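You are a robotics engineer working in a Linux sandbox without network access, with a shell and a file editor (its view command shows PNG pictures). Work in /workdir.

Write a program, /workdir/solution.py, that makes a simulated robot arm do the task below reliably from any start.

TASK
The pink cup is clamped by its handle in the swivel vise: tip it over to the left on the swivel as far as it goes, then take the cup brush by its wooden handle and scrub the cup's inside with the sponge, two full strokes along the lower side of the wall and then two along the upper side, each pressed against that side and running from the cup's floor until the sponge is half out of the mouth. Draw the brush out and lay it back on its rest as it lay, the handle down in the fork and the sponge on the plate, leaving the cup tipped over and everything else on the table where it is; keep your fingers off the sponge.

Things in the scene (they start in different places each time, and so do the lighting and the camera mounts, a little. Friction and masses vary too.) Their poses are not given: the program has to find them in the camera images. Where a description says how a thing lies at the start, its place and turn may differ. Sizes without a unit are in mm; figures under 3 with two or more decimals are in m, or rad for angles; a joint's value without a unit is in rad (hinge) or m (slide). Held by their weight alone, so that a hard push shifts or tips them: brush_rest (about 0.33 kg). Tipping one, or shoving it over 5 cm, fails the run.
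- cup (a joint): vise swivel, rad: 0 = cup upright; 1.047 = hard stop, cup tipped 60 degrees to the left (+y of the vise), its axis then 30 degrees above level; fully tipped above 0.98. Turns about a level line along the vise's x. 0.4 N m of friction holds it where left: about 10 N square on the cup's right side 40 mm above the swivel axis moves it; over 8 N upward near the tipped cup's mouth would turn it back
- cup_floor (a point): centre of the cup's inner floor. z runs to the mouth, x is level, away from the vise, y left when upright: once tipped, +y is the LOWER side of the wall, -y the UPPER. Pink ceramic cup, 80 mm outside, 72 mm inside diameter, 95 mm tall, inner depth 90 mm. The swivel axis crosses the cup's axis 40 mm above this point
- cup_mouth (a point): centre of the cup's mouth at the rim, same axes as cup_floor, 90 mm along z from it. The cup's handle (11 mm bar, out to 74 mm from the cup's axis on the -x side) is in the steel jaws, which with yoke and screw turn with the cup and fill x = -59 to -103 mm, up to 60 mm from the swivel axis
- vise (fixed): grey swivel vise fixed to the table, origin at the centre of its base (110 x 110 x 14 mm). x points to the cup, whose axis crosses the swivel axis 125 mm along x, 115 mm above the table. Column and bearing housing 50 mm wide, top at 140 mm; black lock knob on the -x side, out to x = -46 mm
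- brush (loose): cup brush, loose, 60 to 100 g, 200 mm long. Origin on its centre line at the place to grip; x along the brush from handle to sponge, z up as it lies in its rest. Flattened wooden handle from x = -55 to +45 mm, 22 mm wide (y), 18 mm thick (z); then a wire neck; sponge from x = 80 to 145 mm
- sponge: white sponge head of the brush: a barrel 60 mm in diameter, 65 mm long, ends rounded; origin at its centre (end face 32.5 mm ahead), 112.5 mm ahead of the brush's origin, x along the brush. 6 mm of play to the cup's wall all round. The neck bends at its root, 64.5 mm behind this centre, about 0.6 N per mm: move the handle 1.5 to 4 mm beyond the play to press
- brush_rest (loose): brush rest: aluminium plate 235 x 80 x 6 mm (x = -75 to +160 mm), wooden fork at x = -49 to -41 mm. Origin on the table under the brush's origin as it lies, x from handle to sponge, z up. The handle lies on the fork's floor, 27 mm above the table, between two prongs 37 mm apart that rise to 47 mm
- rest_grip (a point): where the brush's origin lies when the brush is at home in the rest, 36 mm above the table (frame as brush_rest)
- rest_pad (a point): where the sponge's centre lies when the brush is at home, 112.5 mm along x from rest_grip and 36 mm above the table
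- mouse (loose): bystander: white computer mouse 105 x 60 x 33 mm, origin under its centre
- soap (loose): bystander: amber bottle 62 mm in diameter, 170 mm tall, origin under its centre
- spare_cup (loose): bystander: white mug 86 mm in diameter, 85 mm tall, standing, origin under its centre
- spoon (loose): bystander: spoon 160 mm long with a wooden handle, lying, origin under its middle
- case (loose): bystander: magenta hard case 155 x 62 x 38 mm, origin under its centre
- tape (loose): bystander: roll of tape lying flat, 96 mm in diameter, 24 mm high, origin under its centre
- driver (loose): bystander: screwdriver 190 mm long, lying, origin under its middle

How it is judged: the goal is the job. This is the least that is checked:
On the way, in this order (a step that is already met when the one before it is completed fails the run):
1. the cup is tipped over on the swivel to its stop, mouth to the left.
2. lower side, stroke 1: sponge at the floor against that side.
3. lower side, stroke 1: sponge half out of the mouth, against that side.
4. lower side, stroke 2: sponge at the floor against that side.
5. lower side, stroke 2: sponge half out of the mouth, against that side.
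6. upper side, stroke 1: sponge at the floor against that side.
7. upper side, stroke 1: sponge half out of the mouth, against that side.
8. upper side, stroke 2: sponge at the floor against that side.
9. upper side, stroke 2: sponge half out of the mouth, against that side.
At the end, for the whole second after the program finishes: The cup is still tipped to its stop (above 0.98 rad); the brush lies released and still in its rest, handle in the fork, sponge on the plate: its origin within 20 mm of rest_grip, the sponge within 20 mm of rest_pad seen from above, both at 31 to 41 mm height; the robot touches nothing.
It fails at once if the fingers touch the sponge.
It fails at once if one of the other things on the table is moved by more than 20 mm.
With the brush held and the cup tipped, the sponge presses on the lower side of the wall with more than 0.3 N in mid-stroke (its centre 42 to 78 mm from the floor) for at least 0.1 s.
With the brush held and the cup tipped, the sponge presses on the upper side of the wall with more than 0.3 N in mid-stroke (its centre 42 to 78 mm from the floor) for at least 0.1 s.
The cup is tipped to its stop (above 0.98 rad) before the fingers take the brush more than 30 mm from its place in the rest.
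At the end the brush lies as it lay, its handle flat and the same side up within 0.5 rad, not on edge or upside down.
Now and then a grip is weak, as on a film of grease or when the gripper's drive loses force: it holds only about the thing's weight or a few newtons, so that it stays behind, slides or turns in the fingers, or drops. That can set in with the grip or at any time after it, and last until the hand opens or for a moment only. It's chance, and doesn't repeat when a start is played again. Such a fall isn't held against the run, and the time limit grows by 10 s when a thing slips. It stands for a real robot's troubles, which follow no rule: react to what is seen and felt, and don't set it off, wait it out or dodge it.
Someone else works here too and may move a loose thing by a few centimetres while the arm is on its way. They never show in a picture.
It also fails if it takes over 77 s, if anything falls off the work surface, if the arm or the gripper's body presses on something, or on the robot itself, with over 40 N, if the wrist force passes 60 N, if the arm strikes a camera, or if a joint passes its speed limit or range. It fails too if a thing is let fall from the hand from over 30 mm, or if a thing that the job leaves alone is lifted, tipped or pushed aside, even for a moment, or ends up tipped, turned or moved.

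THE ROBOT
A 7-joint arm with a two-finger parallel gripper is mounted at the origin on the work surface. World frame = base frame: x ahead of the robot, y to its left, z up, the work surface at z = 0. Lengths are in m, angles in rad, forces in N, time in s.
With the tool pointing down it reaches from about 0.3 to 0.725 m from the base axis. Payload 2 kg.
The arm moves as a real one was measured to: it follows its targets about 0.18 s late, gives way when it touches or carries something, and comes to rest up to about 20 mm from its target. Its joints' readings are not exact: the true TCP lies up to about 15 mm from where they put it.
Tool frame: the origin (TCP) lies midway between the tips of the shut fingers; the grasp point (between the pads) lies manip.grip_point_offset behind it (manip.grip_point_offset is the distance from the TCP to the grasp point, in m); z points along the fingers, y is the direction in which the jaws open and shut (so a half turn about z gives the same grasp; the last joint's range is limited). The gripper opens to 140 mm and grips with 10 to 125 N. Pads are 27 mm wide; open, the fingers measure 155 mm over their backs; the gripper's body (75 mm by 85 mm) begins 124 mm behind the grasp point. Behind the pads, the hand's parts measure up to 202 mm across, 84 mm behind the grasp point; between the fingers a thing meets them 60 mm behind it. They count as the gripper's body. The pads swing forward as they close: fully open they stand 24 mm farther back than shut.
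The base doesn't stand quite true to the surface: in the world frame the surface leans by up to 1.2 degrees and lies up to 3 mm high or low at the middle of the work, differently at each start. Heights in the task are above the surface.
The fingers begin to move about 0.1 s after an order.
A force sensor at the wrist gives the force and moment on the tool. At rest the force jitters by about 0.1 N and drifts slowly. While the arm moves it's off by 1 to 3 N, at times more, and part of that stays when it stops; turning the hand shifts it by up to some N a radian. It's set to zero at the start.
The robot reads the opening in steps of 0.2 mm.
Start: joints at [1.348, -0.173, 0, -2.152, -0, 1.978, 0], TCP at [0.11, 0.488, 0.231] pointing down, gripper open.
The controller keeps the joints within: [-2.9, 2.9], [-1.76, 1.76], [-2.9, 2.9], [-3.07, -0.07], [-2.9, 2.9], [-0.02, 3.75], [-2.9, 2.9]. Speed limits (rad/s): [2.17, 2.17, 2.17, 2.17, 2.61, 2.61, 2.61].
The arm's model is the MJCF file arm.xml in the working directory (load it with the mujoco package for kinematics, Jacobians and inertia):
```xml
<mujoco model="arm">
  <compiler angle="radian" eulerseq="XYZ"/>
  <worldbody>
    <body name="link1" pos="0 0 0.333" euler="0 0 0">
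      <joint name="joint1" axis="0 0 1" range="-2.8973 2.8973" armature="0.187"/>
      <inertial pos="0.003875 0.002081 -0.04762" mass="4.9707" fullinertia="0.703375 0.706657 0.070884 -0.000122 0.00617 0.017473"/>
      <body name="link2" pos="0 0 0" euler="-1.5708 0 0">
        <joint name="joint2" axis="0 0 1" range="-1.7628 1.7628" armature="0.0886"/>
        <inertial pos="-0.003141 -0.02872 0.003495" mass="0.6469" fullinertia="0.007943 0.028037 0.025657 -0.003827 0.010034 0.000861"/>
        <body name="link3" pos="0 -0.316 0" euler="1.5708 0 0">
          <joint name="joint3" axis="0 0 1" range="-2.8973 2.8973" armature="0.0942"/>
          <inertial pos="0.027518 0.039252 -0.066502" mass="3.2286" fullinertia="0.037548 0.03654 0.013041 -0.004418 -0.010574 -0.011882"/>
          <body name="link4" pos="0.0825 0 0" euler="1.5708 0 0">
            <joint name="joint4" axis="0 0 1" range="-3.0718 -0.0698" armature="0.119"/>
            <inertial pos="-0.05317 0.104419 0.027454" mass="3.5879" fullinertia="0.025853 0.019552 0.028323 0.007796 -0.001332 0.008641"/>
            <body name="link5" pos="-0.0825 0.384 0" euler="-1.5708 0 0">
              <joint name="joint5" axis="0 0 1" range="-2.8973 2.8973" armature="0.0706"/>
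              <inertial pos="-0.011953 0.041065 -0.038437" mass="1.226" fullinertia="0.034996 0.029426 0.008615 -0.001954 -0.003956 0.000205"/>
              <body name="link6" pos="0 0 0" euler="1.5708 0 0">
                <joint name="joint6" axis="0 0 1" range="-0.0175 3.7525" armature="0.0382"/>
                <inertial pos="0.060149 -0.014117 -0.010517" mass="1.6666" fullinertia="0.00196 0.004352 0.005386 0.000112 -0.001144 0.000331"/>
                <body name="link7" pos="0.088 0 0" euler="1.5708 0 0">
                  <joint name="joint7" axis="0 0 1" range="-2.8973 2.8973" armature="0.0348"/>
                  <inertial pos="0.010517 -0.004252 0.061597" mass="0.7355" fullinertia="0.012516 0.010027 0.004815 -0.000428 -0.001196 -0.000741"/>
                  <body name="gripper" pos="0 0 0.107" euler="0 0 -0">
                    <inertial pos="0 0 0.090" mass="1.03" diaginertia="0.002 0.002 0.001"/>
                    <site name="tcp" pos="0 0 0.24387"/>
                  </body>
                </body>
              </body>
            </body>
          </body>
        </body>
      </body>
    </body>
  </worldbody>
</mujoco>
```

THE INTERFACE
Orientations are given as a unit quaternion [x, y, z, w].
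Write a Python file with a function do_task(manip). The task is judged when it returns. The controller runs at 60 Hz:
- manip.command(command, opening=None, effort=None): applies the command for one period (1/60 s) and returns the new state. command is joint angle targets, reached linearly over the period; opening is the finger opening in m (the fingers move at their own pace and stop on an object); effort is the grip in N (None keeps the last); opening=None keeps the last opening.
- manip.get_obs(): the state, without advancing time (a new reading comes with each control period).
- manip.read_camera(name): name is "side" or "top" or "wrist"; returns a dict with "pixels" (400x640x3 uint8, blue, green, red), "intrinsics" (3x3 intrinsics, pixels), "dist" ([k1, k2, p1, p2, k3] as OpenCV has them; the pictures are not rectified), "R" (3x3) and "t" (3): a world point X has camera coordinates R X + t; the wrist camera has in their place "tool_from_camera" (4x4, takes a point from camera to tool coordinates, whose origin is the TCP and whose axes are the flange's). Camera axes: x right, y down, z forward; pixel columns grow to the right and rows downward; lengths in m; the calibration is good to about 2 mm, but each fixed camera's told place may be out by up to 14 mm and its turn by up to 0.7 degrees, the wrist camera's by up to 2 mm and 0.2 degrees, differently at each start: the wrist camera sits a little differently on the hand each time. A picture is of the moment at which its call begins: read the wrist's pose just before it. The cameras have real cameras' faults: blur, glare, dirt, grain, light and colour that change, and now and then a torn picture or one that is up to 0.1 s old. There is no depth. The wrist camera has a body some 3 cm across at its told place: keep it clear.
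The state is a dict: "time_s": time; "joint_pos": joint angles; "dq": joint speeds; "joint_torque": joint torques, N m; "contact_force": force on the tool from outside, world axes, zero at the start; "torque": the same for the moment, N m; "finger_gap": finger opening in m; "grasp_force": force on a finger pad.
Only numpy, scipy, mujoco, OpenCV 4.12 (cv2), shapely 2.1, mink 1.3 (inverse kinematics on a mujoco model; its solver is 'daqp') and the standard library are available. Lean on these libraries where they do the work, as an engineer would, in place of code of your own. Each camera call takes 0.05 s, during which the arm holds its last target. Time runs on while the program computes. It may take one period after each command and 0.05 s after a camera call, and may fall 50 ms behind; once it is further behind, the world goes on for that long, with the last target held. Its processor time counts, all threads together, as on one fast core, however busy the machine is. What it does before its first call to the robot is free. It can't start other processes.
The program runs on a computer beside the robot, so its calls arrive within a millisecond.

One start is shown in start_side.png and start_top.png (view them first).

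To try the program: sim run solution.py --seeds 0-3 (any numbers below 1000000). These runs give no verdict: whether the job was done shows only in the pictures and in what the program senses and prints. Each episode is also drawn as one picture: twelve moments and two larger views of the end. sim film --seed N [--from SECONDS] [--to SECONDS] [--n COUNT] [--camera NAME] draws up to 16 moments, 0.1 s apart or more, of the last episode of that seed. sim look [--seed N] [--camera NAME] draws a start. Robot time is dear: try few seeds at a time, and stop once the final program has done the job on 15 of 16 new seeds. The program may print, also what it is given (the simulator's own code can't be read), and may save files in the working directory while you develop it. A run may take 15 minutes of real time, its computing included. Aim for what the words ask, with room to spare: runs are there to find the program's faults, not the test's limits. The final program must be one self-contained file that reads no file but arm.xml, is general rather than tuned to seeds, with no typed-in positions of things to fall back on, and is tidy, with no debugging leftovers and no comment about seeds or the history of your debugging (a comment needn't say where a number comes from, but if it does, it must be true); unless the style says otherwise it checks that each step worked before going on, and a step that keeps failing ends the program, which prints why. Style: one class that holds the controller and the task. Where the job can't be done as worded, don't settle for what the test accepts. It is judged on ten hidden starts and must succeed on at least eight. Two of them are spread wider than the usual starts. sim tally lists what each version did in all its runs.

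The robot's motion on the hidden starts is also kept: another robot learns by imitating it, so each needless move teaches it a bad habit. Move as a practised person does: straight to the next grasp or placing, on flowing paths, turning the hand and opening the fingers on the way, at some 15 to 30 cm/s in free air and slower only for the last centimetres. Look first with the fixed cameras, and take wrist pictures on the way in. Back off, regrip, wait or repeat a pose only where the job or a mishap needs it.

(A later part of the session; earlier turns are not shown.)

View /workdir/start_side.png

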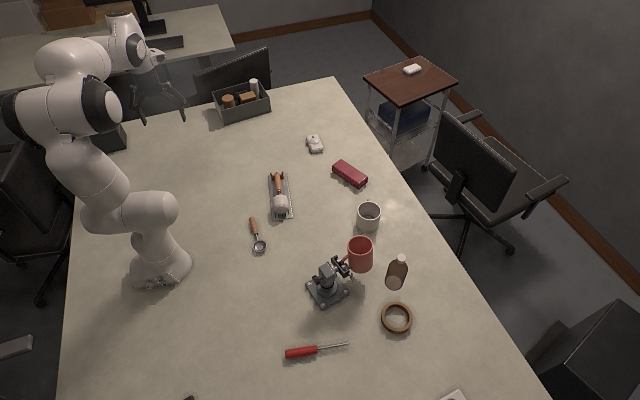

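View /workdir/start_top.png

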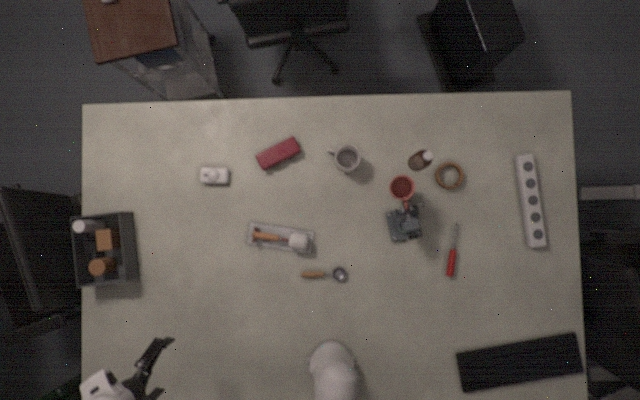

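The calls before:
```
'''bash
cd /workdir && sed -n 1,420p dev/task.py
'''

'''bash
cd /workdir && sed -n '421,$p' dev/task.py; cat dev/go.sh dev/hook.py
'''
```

```text


# ---------------------------------------------------------------- robot

DT = 1 / 60
DELAY = 6                             # periods from a command to the reading that shows it
SMOOTHING = np.hanning(26)[1:-1] / np.hanning(26).sum()
SPEED_LIMIT = np.array([2.17] * 4 + [2.61] * 3)
# The arm's own impedance law, friction and torque bias, as fitted to its logged response.
JOINT_STIFFNESS = np.diag([40.0, 30, 50, 25, 35, 25, 10])
JOINT_DAMPING = np.diag([4.0, 6, 5, 5, 3, 2, 1])
FLANGE_STIFFNESS = np.diag([400.0] * 3 + [15] * 3)
FLANGE_DAMPING = np.diag([37.0] * 3 + [2] * 3)
FRICTION = np.array([0.7, 1.05, 0.7, 0.8, 0.5, 0.75, 0.33])
BIAS = np.array([-0.3, -1.6, -0.2, 0.95, -0.45, 0.1, 0])
# The hand's frame: origin at the TCP, x towards the wrist camera, z back along the fingers.
FLIP = np.diag([-1.0, 1, -1, 1])

SENSOR = np.array([0, 0, 0.351])      # in the hand: the point about which the moment is given

FAST, NEAR, SLOW = 0.27, 0.12, 0.05   # m/s
STOP_ANGLE, TIPPED = 1.047, 0.95      # the swivel's stop; the least a picture of it may show
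SPONGE = np.array([0.1125, 0, 0])     # the sponge's centre in the brush's frame
FLOOR, HALF_OUT, CLEAR = 0.0325, 0.092, 0.17  # heights of that centre above the cup's floor
PLAY = 0.005                          # to the wall, less what the sponge's tilt takes up as the neck bends
PRESS, NECK_STIFFNESS = 0.0033, 600
OPENING, NARROW_OPENING = 0.065, 0.044
FIRM_GRIP, LIGHT_GRIP = 100, 10
PADS = np.array([0, 0, 0.015])        # in the hand: where the fingers hold the handle
# Pictures of the held brush show it pitched less than the sponge's contact with the wall does.
SEEN_GRIP_BIAS = np.array([-0.001, 0, 0, -0.04, 0])
EMPTY_GAP = 0.009                     # fingers nearer than this hold no handle


class CupScrubber:
    """The arm's controller and the job. A mishap that can be put right raises InterruptedError,
    and a step that keeps failing raises RuntimeError."""

    def __init__(self, manip):
        self.manip = manip
        self.model = mujoco.MjModel.from_xml_path("arm.xml")
        self.model.jnt_range[:] += [0.06, -0.06]
        self.model.jnt_range[3, 1] = -0.75
        self.data = mujoco.MjData(self.model)
        self.config = mink.Configuration(self.model)
        self.hand_task = mink.FrameTask("tcp", "site", position_cost=1.0, orientation_cost=0.3)
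        self.posture_task = mink.PostureTask(self.model, [0.001, 0.001, 0.03, 0.001, 0.001, 0.001, 0.001])
        self.limits = [mink.ConfigurationLimit(self.model),
                       mink.VelocityLimit(self.model, {f"joint{k + 1}": 0.7 * limit
                                                       for k, limit in enumerate(SPEED_LIMIT)})]
        self.sense()
        q = np.array(self.obs["joint_pos"])
        self.config.update(q)
        self.posture_task.set_target(q)
        self.carrot = self.unwind(pose_of(self.hand))
        self.goal, self.speed = self.carrot, FAST
        self.trail = deque([self.carrot] * len(SMOOTHING), len(SMOOTHING))
        self.joints = deque([q] * (DELAY + 1), DELAY + 1)
        self.clock = self.obs["time_s"]
        self.trim = BIAS.copy()
        self.wrenches = deque([np.zeros(6)], 6)
        self.opening, self.effort = None, None
        self.bracing = None           # the force's zero while the arm leans against a load
        self.pressing = 0             # the side of the wall that the sponge is to press: 1 lower, -1 upper
        self.load = np.zeros(6)
        self.last_picture = -1.0

        self.first_views = []
        self.cup = self.brush = self.rest = None
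        self.sightings = {"cup": [], "brush": [], "rest": []}
        self.side_error = None        # of the side camera at the rest, against the wrist camera
        self.rest_rumour = None       # a new place of the rest, seen once so far
        self.wrist_turn = False
        self.tipped = False
        self.resting = self.untouched = True  # the brush lies in its rest; it has not been taken yet
        self.held = self.firm = False
        self.lean = 0.0               # of the fingers along the brush when they took it
        self.grip = self.trusted_grip = np.zeros(5)  # the brush in the hand: now, and when last taken
        self.grips, self.grip_matches = deque(maxlen=3), deque(maxlen=5)
        self.slips = self.strokes = 0
        self.roll, self.offset, self.zero = 0.0, np.zeros(3), np.zeros(6)

    # ------------------------------------------------------------ control

    def sense(self):
        self.obs = self.manip.get_obs()
        self.data.qpos[:] = self.obs["joint_pos"]
        mujoco.mj_kinematics(self.model, self.data)
        mujoco.mj_comPos(self.model, self.data)
        tool = np.eye(4)
        tool[:3, :3], tool[:3, 3] = self.data.site_xmat[0].reshape(3, 3), self.data.site_xpos[0]
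        self.hand = tool @ FLIP
        self.jacobian = np.zeros((6, 7))
        mujoco.mj_jacSite(self.model, self.data, self.jacobian[:3], self.jacobian[3:], 0)
        self.hand_speed = np.linalg.norm(self.jacobian[:3] @ self.obs["dq"])

    @property
    def wrench(self):
        return np.mean(self.wrenches, axis=0)

    @staticmethod
    def unwind(pose):
        """The pose with its yaw taken within the last joint's range."""
        inward = np.arctan2(pose[1], pose[0]) - np.pi
        return np.r_[pose[:3], inward + wrap(pose[3] - inward), pose[4:]]

    @staticmethod
    def stretch(hand):
        """Roughly how far the wrist is from the shoulder with the hand there."""
        arm = hand[:3, 3] + 0.351 * hand[:3, 2] - [0, 0, 0.333]
        along = arm @ hand[:3, 2]
        return np.hypot(along, np.linalg.norm(arm - along * hand[:3, 2]) - 0.088)

    def reachable(self, hand_at, options):
        """The first option that leaves the elbow well bent, or else the best."""
        return min(options, key=lambda option: max(self.stretch(hand_at(option)), 0.66))

    def advance(self):
        """One period of the reference: a point runs straight to the goal and the hand follows it smoothed."""
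        way = self.goal - self.carrot
        turn = Rotation.from_matrix(frame(self.goal)[:3, :3] @ frame(self.carrot)[:3, :3].T).as_rotvec()
        joint_way = np.linalg.lstsq(self.jacobian, np.r_[way[:3], turn], rcond=None)[0]
        seconds = max(np.linalg.norm(way[:3]) / self.speed, np.linalg.norm(way[3:]) / 0.7,
                      np.max(np.abs(joint_way) / SPEED_LIMIT) / 0.45)
        self.carrot = self.goal if seconds <= DT else self.carrot + way * DT / seconds
        self.trail.append(self.carrot)
        self.hand_task.set_target(mink.SE3.from_matrix(frame(SMOOTHING @ np.array(self.trail)) @ FLIP))
        velocity = mink.solve_ik(self.config, [self.hand_task, self.posture_task], DT, "daqp",
                                 damping=1e-5, limits=self.limits)
        self.config.integrate_inplace(velocity, DT)
        self.joints.append(self.config.q.copy())
        self.clock += DT

    def step(self, lead=0.0):
        """Send one command: the reference, plus what the arm's lag, friction and load take away."""
        self.sense()
        self.clock = max(self.clock, self.obs["time_s"] - 4 * DT)
        while self.clock < self.obs["time_s"] + DT / 2:
            self.advance()
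        before, last, q = list(self.joints)[-3:]
        velocity, error = (q - last) / DT, self.joints[0] - self.obs["joint_pos"]
        J, inertial = np.zeros((6, 7)), np.zeros(7)
        mujoco.mj_jacBody(self.model, self.data, J[:3], J[3:], self.model.body("gripper").id)
        mujoco.mj_makeM(self.model, self.data)
        mujoco.mj_mulM(self.model, self.data, inertial, np.clip((q - 2 * last + before) / DT ** 2, -5, 5))
        stiffness = JOINT_STIFFNESS + J.T @ FLANGE_STIFFNESS @ J
        self.trim = np.clip(self.trim + 2.0 * DT * stiffness @ error, BIAS - 5, BIAS + 5)
        torque = (inertial + (JOINT_DAMPING + J.T @ FLANGE_DAMPING @ J) @ velocity + self.trim
                  + FRICTION * np.tanh((velocity + 3 * error) / 0.008))
        self.load += 0.12 * (self.wall_load() - self.load)
        torque += self.jacobian.T @ self.load
        if self.bracing is not None:
            torque -= 0.75 * self.jacobian[:3].T @ (self.wrench[:3] - self.bracing)
        target = q + lead * velocity + 0.4 * error + np.linalg.solve(stiffness, torque)
        self.manip.command(target, opening=self.opening, effort=self.effort)
        self.sense()
        self.wrenches.append(np.r_[self.obs["contact_force"], self.obs["torque"]])
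        if np.linalg.norm(self.wrench[:3]) > 40:
            raise RuntimeError("the hand ran into something")
        if self.held and self.obs["finger_gap"] < EMPTY_GAP:
            raise InterruptedError("the brush is out of the fingers")
        if self.firm and not self.squeezing():
            raise InterruptedError("the grip has lost its force")

    def wall_load(self):
        """The wrench at the TCP that bends the neck against the wall."""
        if not self.pressing:
            return np.zeros(6)
        force = self.pressing * PRESS * NECK_STIFFNESS * self.tipped_cup()[:3, 1]
        return np.r_[force, np.cross(self.hand[:3, :3] @ apply(grip_frame(self.grip), SPONGE), force)]

    def squeezing(self):
        return self.obs["grasp_force"] > 0.4 * FIRM_GRIP

    def halt(self):
        """Stop where the hand is if it is going slowly, or else let it run out smoothly."""
        self.goal = self.carrot
        if self.hand_speed < 0.14:
            self.carrot = SMOOTHING @ np.array(self.trail)
            self.trail.extend([self.carrot] * len(SMOOTHING))
            self.goal, self.speed = self.unwind(pose_of(self.hand)), SLOW

    def run(self, done, look=None, until=None):
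        """Keep the controller going until done(). look is called five times a second.
        Returns True if until() cut it short, in which case the hand stops where it is."""
        while not done():
            due = look is not None and self.obs["time_s"] >= self.last_picture + 0.19
            self.step(lead=0.025 if due else 0.0)
            if until is not None and until():
                self.halt()
                return True
            if due:
                self.last_picture = self.obs["time_s"]
                look()
        return False

    def glide(self, target, speed, look=None, until=None, settle=0.0):
        """Head for a hand frame, or for a function that gives it as the pictures come in.
        The hand is still under way on return, so the next move blends in, unless it is given time to settle."""
        arrival = None

        def arrived():
            nonlocal arrival
            self.goal = self.unwind(pose_of(target() if callable(target) else target))
            if arrival is None and np.abs(self.goal - self.carrot).max() < 1e-6:
                arrival = self.obs["time_s"]
            return arrival is not None and self.obs["time_s"] >= arrival + settle

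        self.speed = speed
        return self.run(arrived, look, until)

    def wait(self, seconds, look=None, until=lambda: False):
        """Let the time pass, or less of it if until() comes true. Returns whether it did."""
        end = self.obs["time_s"] + seconds
        self.run(lambda: until() or self.obs["time_s"] >= end, look)
        return until()

    def rise(self, height, look=None):
        """Go straight up, if the hand is below that height."""
        if self.carrot[2] < height:
            self.glide(shift(0, 0, height - self.carrot[2]) @ frame(self.carrot), 0.2, look)

    def bump(self, force):
        """A test for being pushed upward by that much more than now."""
        zero = self.wrench[2]
        return lambda: self.wrench[2] - zero > force

    # ------------------------------------------------------------ looking

    def picture(self, name):
        self.sense()
        view = make_view(self.manip.read_camera(name), self.hand @ FLIP)
        view.screens = [(finger_model(round(1000 * self.obs["finger_gap"])), self.hand)]
        if name != "wrist":
            joints = [*self.data.xanchor[[1, 3, 4, 6]], apply(self.hand, np.array([0, 0, 0.15]))]
            link = grid([-55, 55], [-55, 55], [-55, 55])
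            view.screens.append(([part(np.vstack([a + link, b + link])) for a, b in zip(joints, joints[1:])], np.eye(4)))
        return view

    def fixed_pictures(self):
        return [self.picture(name) for name in ("top", "side")]

    def survey(self):
        for _ in range(3):
            views = self.first_views = self.fixed_pictures()
            self.cup = agreed([find_cup(view) for view in views], 0.5)
            self.rest = self.brush = agreed([find_brush(view, BRUSH + REST, REST_HEIGHT, 0) for view in views], 0.33)
            if self.cup is not None and self.rest is not None:
                return
        raise RuntimeError("cannot find the cup and the brush")

    def follow(self, thing, view, bodies, guess, slack, turns, least):
        """Add a wrist picture to what is known of a thing. Returns its pose, or None if it was not seen."""
        sightings = self.sightings[thing]
        expected = 0.8 * max(s.match for s in sightings) if sightings else 1.0
        found = track(view, bodies, guess, slack, max(expected, least + 0.06), varied(guess, 3, turns))
        self.note(thing, view, found)
        if found.match < least or found.support < 25:
            return None
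        if sightings and found.match > expected and np.linalg.norm(found.pose[:2] - guess[:2]) > 0.015:
            sightings.clear()         # it has been moved
        found.weight = found.support * found.match / (1 + (self.hand_speed / 0.07) ** 2)
        sightings.append(found)
        return consensus(sightings)

    def look_at_cup(self):
        guess = np.r_[self.cup[:4], 0, 0, self.cup[6]]
        pose = self.follow("cup", self.picture("wrist"), CUP_IN_VISE, guess,
                           [0.02, 0.02, 0.012, 0.06, 0.012, 0.012, 0.15], (-0.06, 0, 0.06), 0.27)
        self.cup = self.cup if pose is None else pose

    def look_at_brush(self):
        view = self.picture("wrist")
        view.screens.append((CUP[:1], self.tipped_cup()))
        pose = self.follow("brush", view, [(HANDLE + DOT, frame), (HEAD, frame)],
                           np.r_[self.brush[:4], 0, 0] if self.resting else self.brush,
                           [0.02, 0.02, 0.012, 0.1, 0.012 if self.resting else 0.04, 0],
                           (-0.24, -0.12, 0, 0.12, 0.24), 0.33)
        self.brush = self.brush if pose is None else pose
        return view

    def look_at_both(self):
        view = self.look_at_brush()
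        view.screens.append((BRUSH, frame(self.brush)))
        pose = self.follow("rest", view, [(FORK, frame), (PLATE + SLOTS, frame)], self.rest,
                           [0.02, 0.02, 0.006, 0.1, 0, 0], (-0.12, 0, 0.12), 0.27)
        if pose is not None:
            self.rest = np.r_[pose[:2], self.rest[2], pose[3:]]

    def learn_side_error(self):
        """See the rest in the side camera while the wrist camera's word on its place is fresh."""
        view, span = self.picture("side"), np.arange(-39, 40, 3)
        found = track(view, [(BRUSH + REST, frame)], self.rest, [0.01, 0.01, 0, 0.04, 0, 0], 1.0,
                      [self.rest], grid(span, span, [0]), far=True)
        self.note("error", view, found)
        if found.match > 0.3:
            self.side_error = found.pose - self.rest

    def look_ahead_to_rest(self):
        """By turns watch the grip, and see in the side camera whether the rest has been moved.
        The brush in the hand hides too much of it from the wrist camera."""
        self.wrist_turn = not self.wrist_turn
        if self.wrist_turn or self.side_error is None:
            self.watch_grip()
            return
        view, guess = self.picture("side"), self.rest + self.side_error
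        view.screens.append((BRUSH, self.hand @ grip_frame(self.grip)))
        found = track(view, [(REST + DRAIN, frame)], guess, [0.01, 0.01, 0, 0.06, 0, 0], 0.45,
                      varied(guess, 3, np.arange(-0.3, 0.31, 0.1)), far=True)
        self.note("ahead", view, found)
        if found.match < 0.32 or found.support < 20:
            return
        pose, rumour = found.pose - self.side_error, self.rest_rumour
        self.rest_rumour = None
        if np.linalg.norm(pose[:2] - self.rest[:2]) > 0.012 or abs(pose[3] - self.rest[3]) > 0.09:
            if rumour is not None and np.linalg.norm(pose[:2] - rumour[:2]) < 0.008:
                self.rest = (pose + rumour) / 2
            else:
                self.rest_rumour = pose

    def see_grip(self, view, guess):
        """Where a picture shows the brush in the hand, or None."""
        view = seen_from(view, self.hand)
        view.screens.append((CUP[:1], np.linalg.inv(self.hand) @ self.tipped_cup()))
        guess = guess + SEEN_GRIP_BIAS
        expected = 0.78 * np.median(self.grip_matches) if self.grip_matches else 0.0
        slides = np.outer(np.arange(-0.06, 0.046, 0.003), grip_frame(guess)[:3, 0])
        found = track(view, [(BRUSH + DOT, grip_frame)], guess, [0.01, 0.003, 0.004, 0.12, 0.02], max(expected, 0.38),
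                      varied(guess, 3, (-0.4, -0.2, 0, 0.2, 0.4, 0.65, 0.9, 1.2)), slides)
        self.note("grip", view, found)
        if found.match < 0.27:
            return None
        self.grip_matches.append(found.match)
        return found.pose - SEEN_GRIP_BIAS

    def watch_grip(self, view=None):
        """Follow the brush in the hand, and break off if a firm grip has slipped: at once if the handle
        has slid back towards where the fingers would meet the sponge, or else on the third picture."""
        # In the cup the neck bends, and deep inside it the sponge is out of sight.
        inside = self.sponge_in_cup()
        bend = (0.2 if self.sponge_place()[2] < 0.07 else 0.1) if inside else 0.07
        latest = self.grip
        for attempt in range(3):
            if attempt:
                self.step()
            seen = self.see_grip(self.picture("wrist") if attempt or view is None else view, latest)
            latest = latest if seen is None else seen
            if not self.firm:
                self.grip = latest
                return
            if seen is not None and np.all(np.abs(seen - self.trusted_grip) < [0.004, 0.004, 0.005, bend, 0.05]):
                if not inside:
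                    self.grips.append(seen)
                    self.grip = np.median(self.grips, axis=0)
                return
            if latest[0] < self.trusted_grip[0] - 0.009:
                break
        self.grip = latest
        raise InterruptedError("the brush has slipped in the fingers")

    def still_tipped(self):
        """With the sponge at the floor the wrist camera sees the cup."""
        for _ in range(3):
            view = self.picture("wrist")
            view.screens.append((BRUSH, self.hand @ grip_frame(self.grip)))
            found = fit(view, CUP_IN_VISE, self.cup, [0.004, 0.004, 0.004, 0.02, 0, 0, 0.15], [16, 8, 3])
            self.note("tip", view, found)
            if found.match > 0.25 and found.pose[6] > TIPPED:
                return True
            self.step()
        self.cup[6] = found.pose[6]
        return False

    def note(self, *a):
        pass

    # ------------------------------------------------------------ tipping the cup

    def tipped_cup(self):
        return cup_frame(np.r_[self.cup[:6], STOP_ANGLE])

    def pushing(self, angle, gap=0.0, up=0.0):
        """The hand whose shut fingertips are at the right wall of the cup turned to that angle."""
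        edge = apply(cup_frame(np.r_[self.cup[:6], angle]), np.array([0, -0.04 - gap, 0.034]))
        return frame([*(edge + [0, 0, up]), self.cup[3] - np.pi / 2, 0, self.roll]) @ shift(0.0135, 0, 0)

    def push_to_stop(self):
        """Follow the wall round until the swivel resists far more than its friction. Returns whether it did."""
        trim, self.bracing = self.trim, self.wrench[:3]
        swivel = frame(self.cup)

        def stopped():
            edge = apply(np.linalg.inv(swivel) @ self.hand, np.array([-0.0135, 0, 0]))
            force = (self.wrench[:3] - self.bracing) @ swivel[:3, :3]
            far = np.arctan2(edge[1], edge[2]) > 0
            return np.cross(edge, force)[0] > (0.75 if far else 1.2) or np.linalg.norm(force) > 28

        reached = any(self.glide(self.pushing(angle), 0.045 if angle < 0.85 else 0.022, until=stopped)
                      for angle in np.arange(self.cup[6], STOP_ANGLE + 0.35, 0.07))
        self.note("stop")
        self.trim, self.bracing = trim, None
        return reached

    def tip_cup(self):
        def hand_rolled(roll):
            self.roll = roll
            return self.pushing(0, 0.01, 0.07)

        self.roll = self.reachable(hand_rolled, np.arange(0, 0.41, 0.05))
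        for attempt in range(3):
            self.opening, self.effort = 0.0, 60
            self.sightings["cup"].clear()
            if not attempt:
                self.rise(0.2)
                self.glide(self.pushing(0, -0.095, 0.085), FAST)
            self.glide(lambda: self.pushing(self.cup[6], 0.008, 0.06), 0.14, self.look_at_cup)
            if not self.wait(1.0, self.look_at_cup, lambda: self.sightings["cup"]):
                raise RuntimeError("the wrist camera does not see the cup")
            hit_rim = self.glide(lambda: self.pushing(self.cup[6], 0.008), 0.08, self.look_at_cup, self.bump(6), 0.1)
            self.note("push")
```

```text
            reached = not hit_rim and self.push_to_stop()

            self.cup[6] = self.cup[6] if hit_rim else STOP_ANGLE
            self.sightings["cup"].clear()
            self.glide(self.pushing(self.cup[6], 0, 0.04), NEAR)
            self.opening = OPENING
            self.glide(self.pushing(STOP_ANGLE, 0, 0.06) @ shift(-0.085, 0, 0), 0.1, self.look_at_cup)
            seen = self.wait(1.2, self.look_at_cup, lambda: confirmed(self.sightings["cup"]))
            self.tipped = reached and seen and self.cup[6] > TIPPED
            if self.tipped:
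                return
        raise RuntimeError("the cup does not go over to its stop")

    # ------------------------------------------------------------ taking the brush

    def find_dropped_brush(self):
        """Look where the brush would have settled, in the cup or the rest, and then all over the table."""
        last = self.hand @ grip_frame(self.grip)
        in_cup, near_rest = self.sponge_in_cup(), np.linalg.norm(last[:3, 3] - self.rest[:3]) < 0.08
        self.sightings["brush"].clear()
        self.opening = OPENING
        self.rise(self.carrot[2] + 0.04)
        self.wait(0.5)
        if in_cup or near_rest:
            jammed = frame([*apply(last, SPONGE), self.cup[3] - np.pi / 2, 0.12, 0]) @ shift(*-SPONGE)
            self.brush = pose_of(jammed) if in_cup else self.rest
            if self.wait(0.8, self.look_at_brush, lambda: confirmed(self.sightings["brush"])):
                self.resting = self.lies_in_rest()
                return
        self.sightings["brush"].clear()
        # The spoon and the tape look a little like the handle, but they were there from the start.
        decoys = [[pose for pose in search(view, HANDLE_PATTERN, 0.016, 8)
                   if np.linalg.norm(pose[:2] - self.rest[:2]) > 0.08] for view in self.first_views]
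        for turn in (0.0, 0.6, -1.2):
            self.rise(0.26)
            self.glide(frame([0, 0, 0, turn, 0, 0]) @ frame(self.carrot), FAST, settle=0.3)
            candidates = [[f for f in find_brush(view, BRUSH, 0.016, -0.14)
                           if all(np.linalg.norm(f.pose[:2] - pose[:2]) > 0.025 for pose in others)]
                          for view, others in zip(self.fixed_pictures(), decoys)]
            self.brush = agreed(candidates, 0.42)
            if self.brush is not None:
                return
        raise RuntimeError("cannot find the dropped brush")

    def taking(self, up, lean):
        """The hand above its grasp. It leans back from the sponge so that the camera sees the whole brush,
        and takes a brush on the table by the fingertips."""
        depth = 0.008 if not self.resting and self.brush[2] < self.rest[2] else 0.016
        return shift(0, 0, up) @ frame([*self.brush[:5], 0]) @ np.linalg.inv(grip_frame([0, 0, depth, lean, 0]))

    def take_brush(self):
        sightings = self.sightings["brush"]
        if self.brush is None and self.untouched:
            self.brush = agreed([find_brush(view, BRUSH + REST, REST_HEIGHT, 0) for view in self.fixed_pictures()], 0.33)
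            if self.brush is None:
                raise RuntimeError("cannot find the brush")
        elif self.brush is None:
            self.resting = False
            self.find_dropped_brush()
        self.opening = OPENING
        self.lean = self.reachable(lambda lean: self.taking(0.1, lean), np.arange(0.52 if self.resting else 0.36, 0, -0.08))
        over = lambda up: lambda: self.taking(up, self.lean)
        if np.linalg.norm(self.carrot[:2] - self.brush[:2]) > 0.05:
            sightings.clear()
            self.rise(0.16)
            self.glide(over(0.135), FAST)
        in_place = self.resting and np.linalg.norm(self.carrot[:3] - over(0)()[:3, 3]) < 0.015
        if not in_place:
            self.rise(over(0.045)()[2, 3], self.look_at_brush)
            self.glide(over(0.055), NEAR, self.look_at_brush)
            if not self.wait(1.2, self.look_at_brush, lambda: confirmed(sightings)):
                self.brush = None
                raise InterruptedError("the brush is not where it was")
            self.opening = OPENING if self.resting else NARROW_OPENING
            self.glide(over(0.055), NEAR)
        aim, bumped = self.brush, self.bump(5)
        amiss = lambda: bumped() or np.linalg.norm(self.brush[:2] - aim[:2]) > 0.012
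        if (not in_place and self.glide(over(0.02), 0.08, self.look_at_brush, amiss)
                or self.glide(over(0), SLOW, self.look_at_brush, amiss, settle=0.3)):
            self.rise(self.carrot[2] + 0.06)
            sightings.clear()
            raise InterruptedError("the way down to the handle was not clear")

        self.opening, self.effort = 0.0, FIRM_GRIP
        self.step()
        if self.untouched:
            self.rest, self.untouched = np.r_[self.brush[:4], 0, 0], False
            self.learn_side_error()
        self.wait(0.9, until=self.squeezing)
        self.wait(0.1)
        if not (EMPTY_GAP < self.obs["finger_gap"] < 0.027 and self.squeezing()):
            self.let_go()
            raise InterruptedError("the fingers did not get a firm hold of the handle")
        self.grip = pose_of(np.linalg.inv(self.hand) @ frame(self.brush))[[0, 1, 2, 4, 3]]
        self.grip_matches.clear()
        self.held = True
        self.watch_grip()
        self.trust_grip()
        self.note("gripped")

    def trust_grip(self):
        self.firm, self.trusted_grip = True, self.grip
        self.grips.extend([self.grip] * self.grips.maxlen)

    def take_stock(self):
        """After a mishap: is the brush gone, fit to go on with, or to be laid down and taken afresh?"""
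        def sound():
            slight = np.all(np.abs(self.grip - self.trusted_grip) < [0.012, 0.004, 0.006, 0.2, 0.05])
            return slight and self.squeezing()

        self.halt()
        self.pressing = 0
        if not self.held:
            return
        self.held = self.firm = False
        self.slips += 1
        self.grip_matches.clear()
        self.wait(0.45, self.watch_grip)
        at_rest = np.linalg.norm(self.hand[:3, 3] - self.rest[:3]) < 0.15
        if self.slips == 1 and self.grip_matches and not at_rest and sound():
            self.leave_cup()
            self.wait(0.3, self.watch_grip)
            before = self.grip
            self.grip_matches.clear()
            self.wait(0.3, self.watch_grip)
            if self.grip_matches and sound() and np.all(np.abs(self.grip - before) < [0.002, 0.002, 0.002, 0.03, 0.03]):
                self.trust_grip()
        self.held = self.obs["finger_gap"] > EMPTY_GAP and (self.squeezing() or len(self.grip_matches) > 0)
        if not self.held:
            self.brush, self.firm = None, False

    # ------------------------------------------------------------ scrubbing

    def sponge_place(self):
        """The sponge's centre from the middle of the cup's floor, if the neck were straight."""
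        to_cup = np.linalg.inv(self.tipped_cup()) @ self.hand @ grip_frame(self.grip)
        return apply(to_cup, SPONGE) + [0, 0, 0.04] - self.offset

    def sponge_in_cup(self):
        x, y, height = self.sponge_place()
        return np.hypot(x, y) < 0.045 and 0 < height < 0.13

    def in_cup(self, height, down=0.0):
        """The hand that has the sponge's centre at that height in the cup, and that far towards the lower wall."""
        along = np.array([[0, 1, 0, 0], [0, 0, -1, down], [-1, 0, 0, height - 0.04], [0, 0, 0, 1]])
        brush = self.tipped_cup() @ shift(*self.offset) @ along @ frame([*-SPONGE, 0, 0, self.roll])
        return brush @ np.linalg.inv(grip_frame(self.grip))

    def contact(self):
        """The force on the sponge in the cup's axes. The moment is the finer reading,
        so the force sensor gives only the part along the lever."""
        force, moment = np.split(self.wrench - self.zero, 2)
        lever = self.hand[:3, :3] @ (apply(grip_frame(self.grip), SPONGE) - SENSOR)
        return (np.cross(moment, lever) + lever * (lever @ force)) / (lever @ lever) @ self.tipped_cup()[:3, :3]

    def lift_out(self):
        """Out of the cup, or up from where the brush lay, and then clear of the things on the table."""
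        if self.sponge_in_cup():
            self.leave_cup()
        elif self.carrot[2] < 0.09:
            start = frame(self.carrot)
            self.glide(shift(0, 0, 0.03) @ start, 0.09, self.watch_grip)
            vise = frame(self.cup)
            ahead = apply(np.linalg.inv(vise) @ start @ grip_frame(self.grip), SPONGE)[1]
            self.glide(shift(*vise[:3, :3] @ [0, np.clip(0.11 - ahead, 0, 0.04), 0.115]) @ start, 0.2, self.watch_grip)

    def leave_cup(self):
        self.pressing = 0
        if self.sponge_in_cup():
            height = self.sponge_place()[2]
            self.glide(self.in_cup(height + 0.012), 0.06)
            self.glide(self.in_cup(CLEAR - 0.015), NEAR, self.watch_grip)

    def enter_cup(self):
        """Slide the sponge in, giving way to the wall, until it meets the floor."""
        free = []

        def resisted():
            if self.sponge_place()[2] > 0.128 or not free:
                free.append(self.wrenches[-1])
                self.zero = np.mean(free[-20:], axis=0)
                return False
            force = self.contact()
            self.offset[:2] += 0.004 * DT * (force[:2] - force[:2].clip(-0.8, 0.8))
            return force[2] > (2.5 if self.sponge_place()[2] < FLOOR + 0.02 else 3.5)

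        for _ in range(3):
            self.glide(lambda: self.in_cup(CLEAR), FAST, self.watch_grip)
            touched = (self.glide(lambda: self.in_cup(FLOOR + 0.011), 0.08, self.watch_grip, resisted)
                       or self.glide(lambda: self.in_cup(FLOOR - 0.018), 0.022, until=resisted, settle=0.4))
            miss, aside = self.sponge_place()[2] - FLOOR, self.contact()[:2]
            self.note("floor %.4f %s" % (miss, self.offset))
            self.watch_grip()
            if touched and abs(miss) < 0.014:
                self.offset[2] += miss
                return
            self.offset[:2] += np.clip(0.002 * aside, -0.003, 0.003)
            self.glide(self.in_cup(CLEAR), NEAR, settle=0.2)
            self.wait(0.45, self.watch_grip)
        raise RuntimeError("the sponge does not reach the cup's floor")

    def find_wall(self, side):
        """Ease off the floor and move across until the neck is bent against that side."""
        pressed = lambda: -side * self.contact()[1] > 0.85 * PRESS * NECK_STIFFNESS
        self.glide(self.in_cup(FLOOR + 0.002), 0.04, settle=0.15)
        self.pressing = side
        if not self.glide(self.in_cup(FLOOR + 0.002, side * 0.019), 0.018, until=pressed, settle=0.5):
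            self.watch_grip()
            raise InterruptedError("the sponge does not bear on the wall")
        self.offset[1] += self.sponge_place()[1] - side * (PLAY + PRESS)
        self.note("wall %s" % self.offset)

    def slide(self, height, side):
        """One pass along the wall. Corrects the line from the force in mid-stroke,
        and returns whether the sponge was pressed and got all the way."""
        forces = []

        def jammed():
            force = self.contact()
            if 0.045 < self.sponge_place()[2] < 0.078:
                forces.append(force)
            return np.linalg.norm(force) > 8

        way = np.sign(height - self.sponge_place()[2])
        self.glide(self.in_cup(height + 0.0015 * way, side * (PLAY + PRESS)), 0.085, until=jammed, settle=0.2)
        there = self.wait(0.5, until=lambda: way * (height - self.sponge_place()[2]) < 0.002)
        self.watch_grip()
        if not forces:
            return there
        across, press = np.mean(forces, axis=0)[:2] * [1, -side]
        self.offset[0] += np.clip(0.002 * across, -0.002, 0.002)
        self.offset[1] += side * np.clip(0.5 * (PRESS - press / NECK_STIFFNESS), -0.002, 0.002)
        self.note("pass %.3f %s %s %.4f" % (height, np.mean(forces, axis=0).round(2), self.offset.round(4), self.sponge_place()[2]))
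        return there and press > 0.7

    def scrub(self):
        def hand_rolled(roll):
            self.roll = roll
            return self.in_cup(CLEAR)

        self.lift_out()
        self.offset = np.zeros(3)
        self.roll = self.reachable(hand_rolled, np.arange(0, 0.41, 0.05))
        self.enter_cup()
        side = 1 if self.strokes < 2 else -1
        self.find_wall(side)
        self.glide(self.in_cup(FLOOR, side * (PLAY + PRESS)), 0.04, settle=0.2)
        at_floor = True
        for _ in range(6):
            if self.strokes in (0, 3) and not self.still_tipped():
                self.tipped, self.strokes = False, 0
                return
            stroked = self.slide(HALF_OUT, side)
            self.strokes += stroked and at_floor
            if self.strokes == 4:
                return
            if self.strokes == 2 and side == 1:
                self.pressing = 0
                self.glide(self.in_cup(HALF_OUT - 0.004, -PLAY - PRESS), 0.05, settle=0.1)
                self.pressing = side = -1
            at_floor = self.slide(FLOOR, side)
            if not (stroked or at_floor):
                break
        self.slips += 1
        raise InterruptedError("the brush gives way instead of bearing on the wall")

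    # ------------------------------------------------------------ laying the brush back

    def droop(self):
        """How far the brush hangs down when it has turned too far in the fingers for the hand to level it."""
        return self.grip[3] if self.grip[3] > self.lean + 0.22 else 0.0

    def slid(self):
        """How far the handle has slid through the fingers, sponge first."""
        return (self.grip[:3] - PADS) @ grip_frame(self.grip)[:3, 0]

    def laying(self, up, droop=None, grip=None):
        """The hand that has the sponge above its place on the plate, with the fingers short of the fork."""
        droop = self.droop() if droop is None else droop
        sponge = SPONGE + [max(self.slid() - 0.018, -0.004), 0, up + 0.009 * np.sin(min(2 * droop, 2.2))]
        brush = frame(self.rest) @ frame([*sponge, 0, droop, 0]) @ shift(*-SPONGE)
        return brush @ np.linalg.inv(grip_frame(self.grip if grip is None else grip))

    def lower_handle(self):
        """With the sponge on the plate, ease the grip and let the brush turn level in the fingers."""
        def levelling(share):
            pitch = share * droop + (1 - share) * self.lean
            origin = PADS + [self.slid() * np.cos(pitch), self.grip[1], -self.slid() * np.sin(pitch)]
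            return self.laying(0, share * droop, np.r_[origin, pitch, self.grip[4]])

        self.effort, droop = LIGHT_GRIP, self.droop()
        for share in np.linspace(0.9, 0, 7):
            self.glide(levelling(share), 0.1, self.watch_grip, settle=0.0 if share else 0.35)

    def lies_in_rest(self):
        brush = np.linalg.inv(frame(self.rest)) @ frame(self.brush)
        origin, sponge = brush[:3, 3], apply(brush, SPONGE)
        self.note("lies %s %s" % (origin.round(4), sponge.round(4)))
        return -0.014 < origin[0] < 0.008 and np.all(np.abs(origin[1:]) < 0.01) and abs(sponge[1]) < 0.014

    def let_go(self):
        """Open, and see whether the brush lies in its rest. Draw back unless it is to be taken again."""
        self.held = self.firm = self.resting = False
        self.opening = OPENING
        self.wait(0.6, until=lambda: self.obs["finger_gap"] > 0.05)
        self.sightings["brush"].clear()
        self.sightings["rest"].clear()
        if self.strokes == 4 or not self.tipped:
            self.glide(shift(0, 0, 0.07) @ frame(self.carrot), 0.15, self.look_at_both, settle=0.4)
        if self.wait(0.8, self.look_at_both, lambda: confirmed(self.sightings["brush"])):
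            self.resting = self.lies_in_rest()

    def lay_back(self):
        look = self.look_ahead_to_rest
        if np.linalg.norm(self.hand[:2, 3] - self.rest[:2]) > 0.06 or self.sponge_in_cup():
            self.lift_out()
            if not self.firm:         # high enough for the brush to swing down without striking anything
                self.rise(0.26, self.watch_grip)
            self.glide(lambda: self.laying(0.115 if self.firm or self.droop() else 0.2), FAST, look)
        for _ in range(3):
            if apply(self.hand @ grip_frame(self.grip), SPONGE)[2] - self.rest[2] > 0.035:
                self.wait(1.0, look, lambda: self.rest_rumour is None)
                self.glide(lambda: self.laying(0.035), NEAR, look)
                self.wait(1.0, look, lambda: self.rest_rumour is None)
                self.glide(self.laying(0.035), NEAR)
            self.glide(lambda: self.laying(-0.001), SLOW, self.watch_grip, self.bump(4), settle=0.3)
            if self.hand[2, 3] - self.laying(0)[2, 3] < 0.009 or not self.firm:
                break
            self.glide(self.laying(0.09), NEAR, look, settle=0.9)
        else:
            raise RuntimeError("the handle does not go down into the fork")
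        if self.droop():
            self.lower_handle()
        self.brush = pose_of(self.hand @ grip_frame(self.grip)) * [1, 1, 1, 1, 0, 0]
        self.let_go()

    # ------------------------------------------------------------ the job

    def do_job(self):
        self.survey()
        self.note("survey")
        for _ in range(8):
            try:
                if not self.held:
                    if not self.tipped:
                        self.tip_cup()
                    self.take_brush()
                if self.firm and self.tipped and self.strokes < 4:
                    self.scrub()
                self.lay_back()
            except InterruptedError as mishap:
                print(f"At {self.obs['time_s']:.1f} s {mishap}.")
                self.take_stock()
                continue
            if self.strokes == 4 and self.resting:
                print("Done.")
                return
        raise RuntimeError("the brush keeps slipping or will not lie in its rest")


def do_task(manip):
    try:
        CupScrubber(manip).do_job()
    except RuntimeError as problem:
        print(f"Stopped: {problem}.")
cd /workdir; cat dev/vis.py dev/task.py dev/hook.py > dev/run.py; sim run dev/run.py --seeds $1 > dev/last.log
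python3 - <<'P'
import re,os
t=open('dev/last.log').read()
for b in re.split(r'\n(?=seed \d+:)',t):
    s=re.match(r'seed (\d+):',b);k=re.search(r'LOG (\d+)',b)
    if s: open(f'data/run{s[1]}.txt','w').write(b)
    if s and k: os.rename(f'data/r_{k[1]}.pkl',f'data/run{s[1]}.pkl')
P

import pickle,time as _t,os
INJ=eval(open('dev/inj.txt').read())
_LOG=dict(steps=[],pics=[],notes=[])
def _note(self,tag,view=None,found=None):
    t=self.obs['time_s']
    if found is None: _LOG['notes'].append((t,tag,{k:np.copy(getattr(self,k)) for k in('cup','brush','grip','hand') if getattr(self,k,None) is not None}));print('%.2f'%t,tag)
    else:
        _LOG['notes'].append((t,tag,dict(pose=found.pose,match=found.match,uv=getattr(found,'uv',None),pic=len(_LOG['pics'])-1)))
        print('%.2f'%t,tag,np.round(found.pose,4),'m%.2f s%d v%.2f'%(found.match,found.support,self.hand_speed))
CupScrubber.note=_note
class _M:
    def __init__(s,m):s.m=m;s.grip_point_offset=m.grip_point_offset;s.c=None
    state=0;t0=None
    def get_obs(s):
        o=dict(s.m.get_obs())
        if s.state==1 and INJ.get('grease'):o['grasp_force']=98. if o['grasp_force']>.1 else 0
        return o
    def command(s,q,**k):
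        t=s.m.get_obs()['time_s'];c=s.c
        for tag,d in INJ.get('move',{}).items():
            if any(n[1].startswith(tag) for n in _LOG['notes']) and not hasattr(s,tag):
                setattr(s,tag,1);c.rest=c.rest+d;c.brush=c.brush+d;print('INJECT move',t)
        if s.state==0 and 'at' in INJ:
            ts=[n[0] for n in _LOG['notes'] if n[1].startswith(INJ['at'])]
            if ts and c.firm and t>ts[-1]+INJ['after']:s.state=1;s.t0=t;print('INJECT',t,INJ)
        if s.state==1:
            if k['opening']>.03 or t>s.t0+INJ.get('dur',99) or getattr(s,'z',0)>12:s.state=2
            else:
                f=s.m.get_obs()['grasp_force'];s.g=getattr(s,'g',INJ['gap'])
                if t>s.t0+.15:s.g+=np.clip((f-INJ.get('f',1))*2e-6,-3e-6,1e-5)
                k['opening']=s.g;s.z=getattr(s,'z',0)+1 if f<.01 else 0
        o=s.m.command(q,**k);_LOG['steps'].append((q,s.c.joints[0],o));return o
    def read_camera(s,n):
        o=s.m.get_obs();r=s.m.read_camera(n);_LOG['pics'].append((n,o,r));return r
def do_task(manip):
    np.set_printoptions(suppress=True,linewidth=200)
    m=_M(manip);m.c=CupScrubber(m)
    try:m.c.do_job()
    except RuntimeError as e:print('Stopped:',e)
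    finally:
        _LOG['pics']=[(n,o,dict(r,pixels=cv2.imencode('.jpg',r['pixels'],[1,96,cv2.IMWRITE_JPEG_SAMPLING_FACTOR,cv2.IMWRITE_JPEG_SAMPLING_FACTOR_444])[1])) for n,o,r in _LOG['pics']]
        k=int(_t.time()*1e6);print('LOG',k);pickle.dump(_LOG,open('data/r_%d.pkl'%k,'wb'))
```

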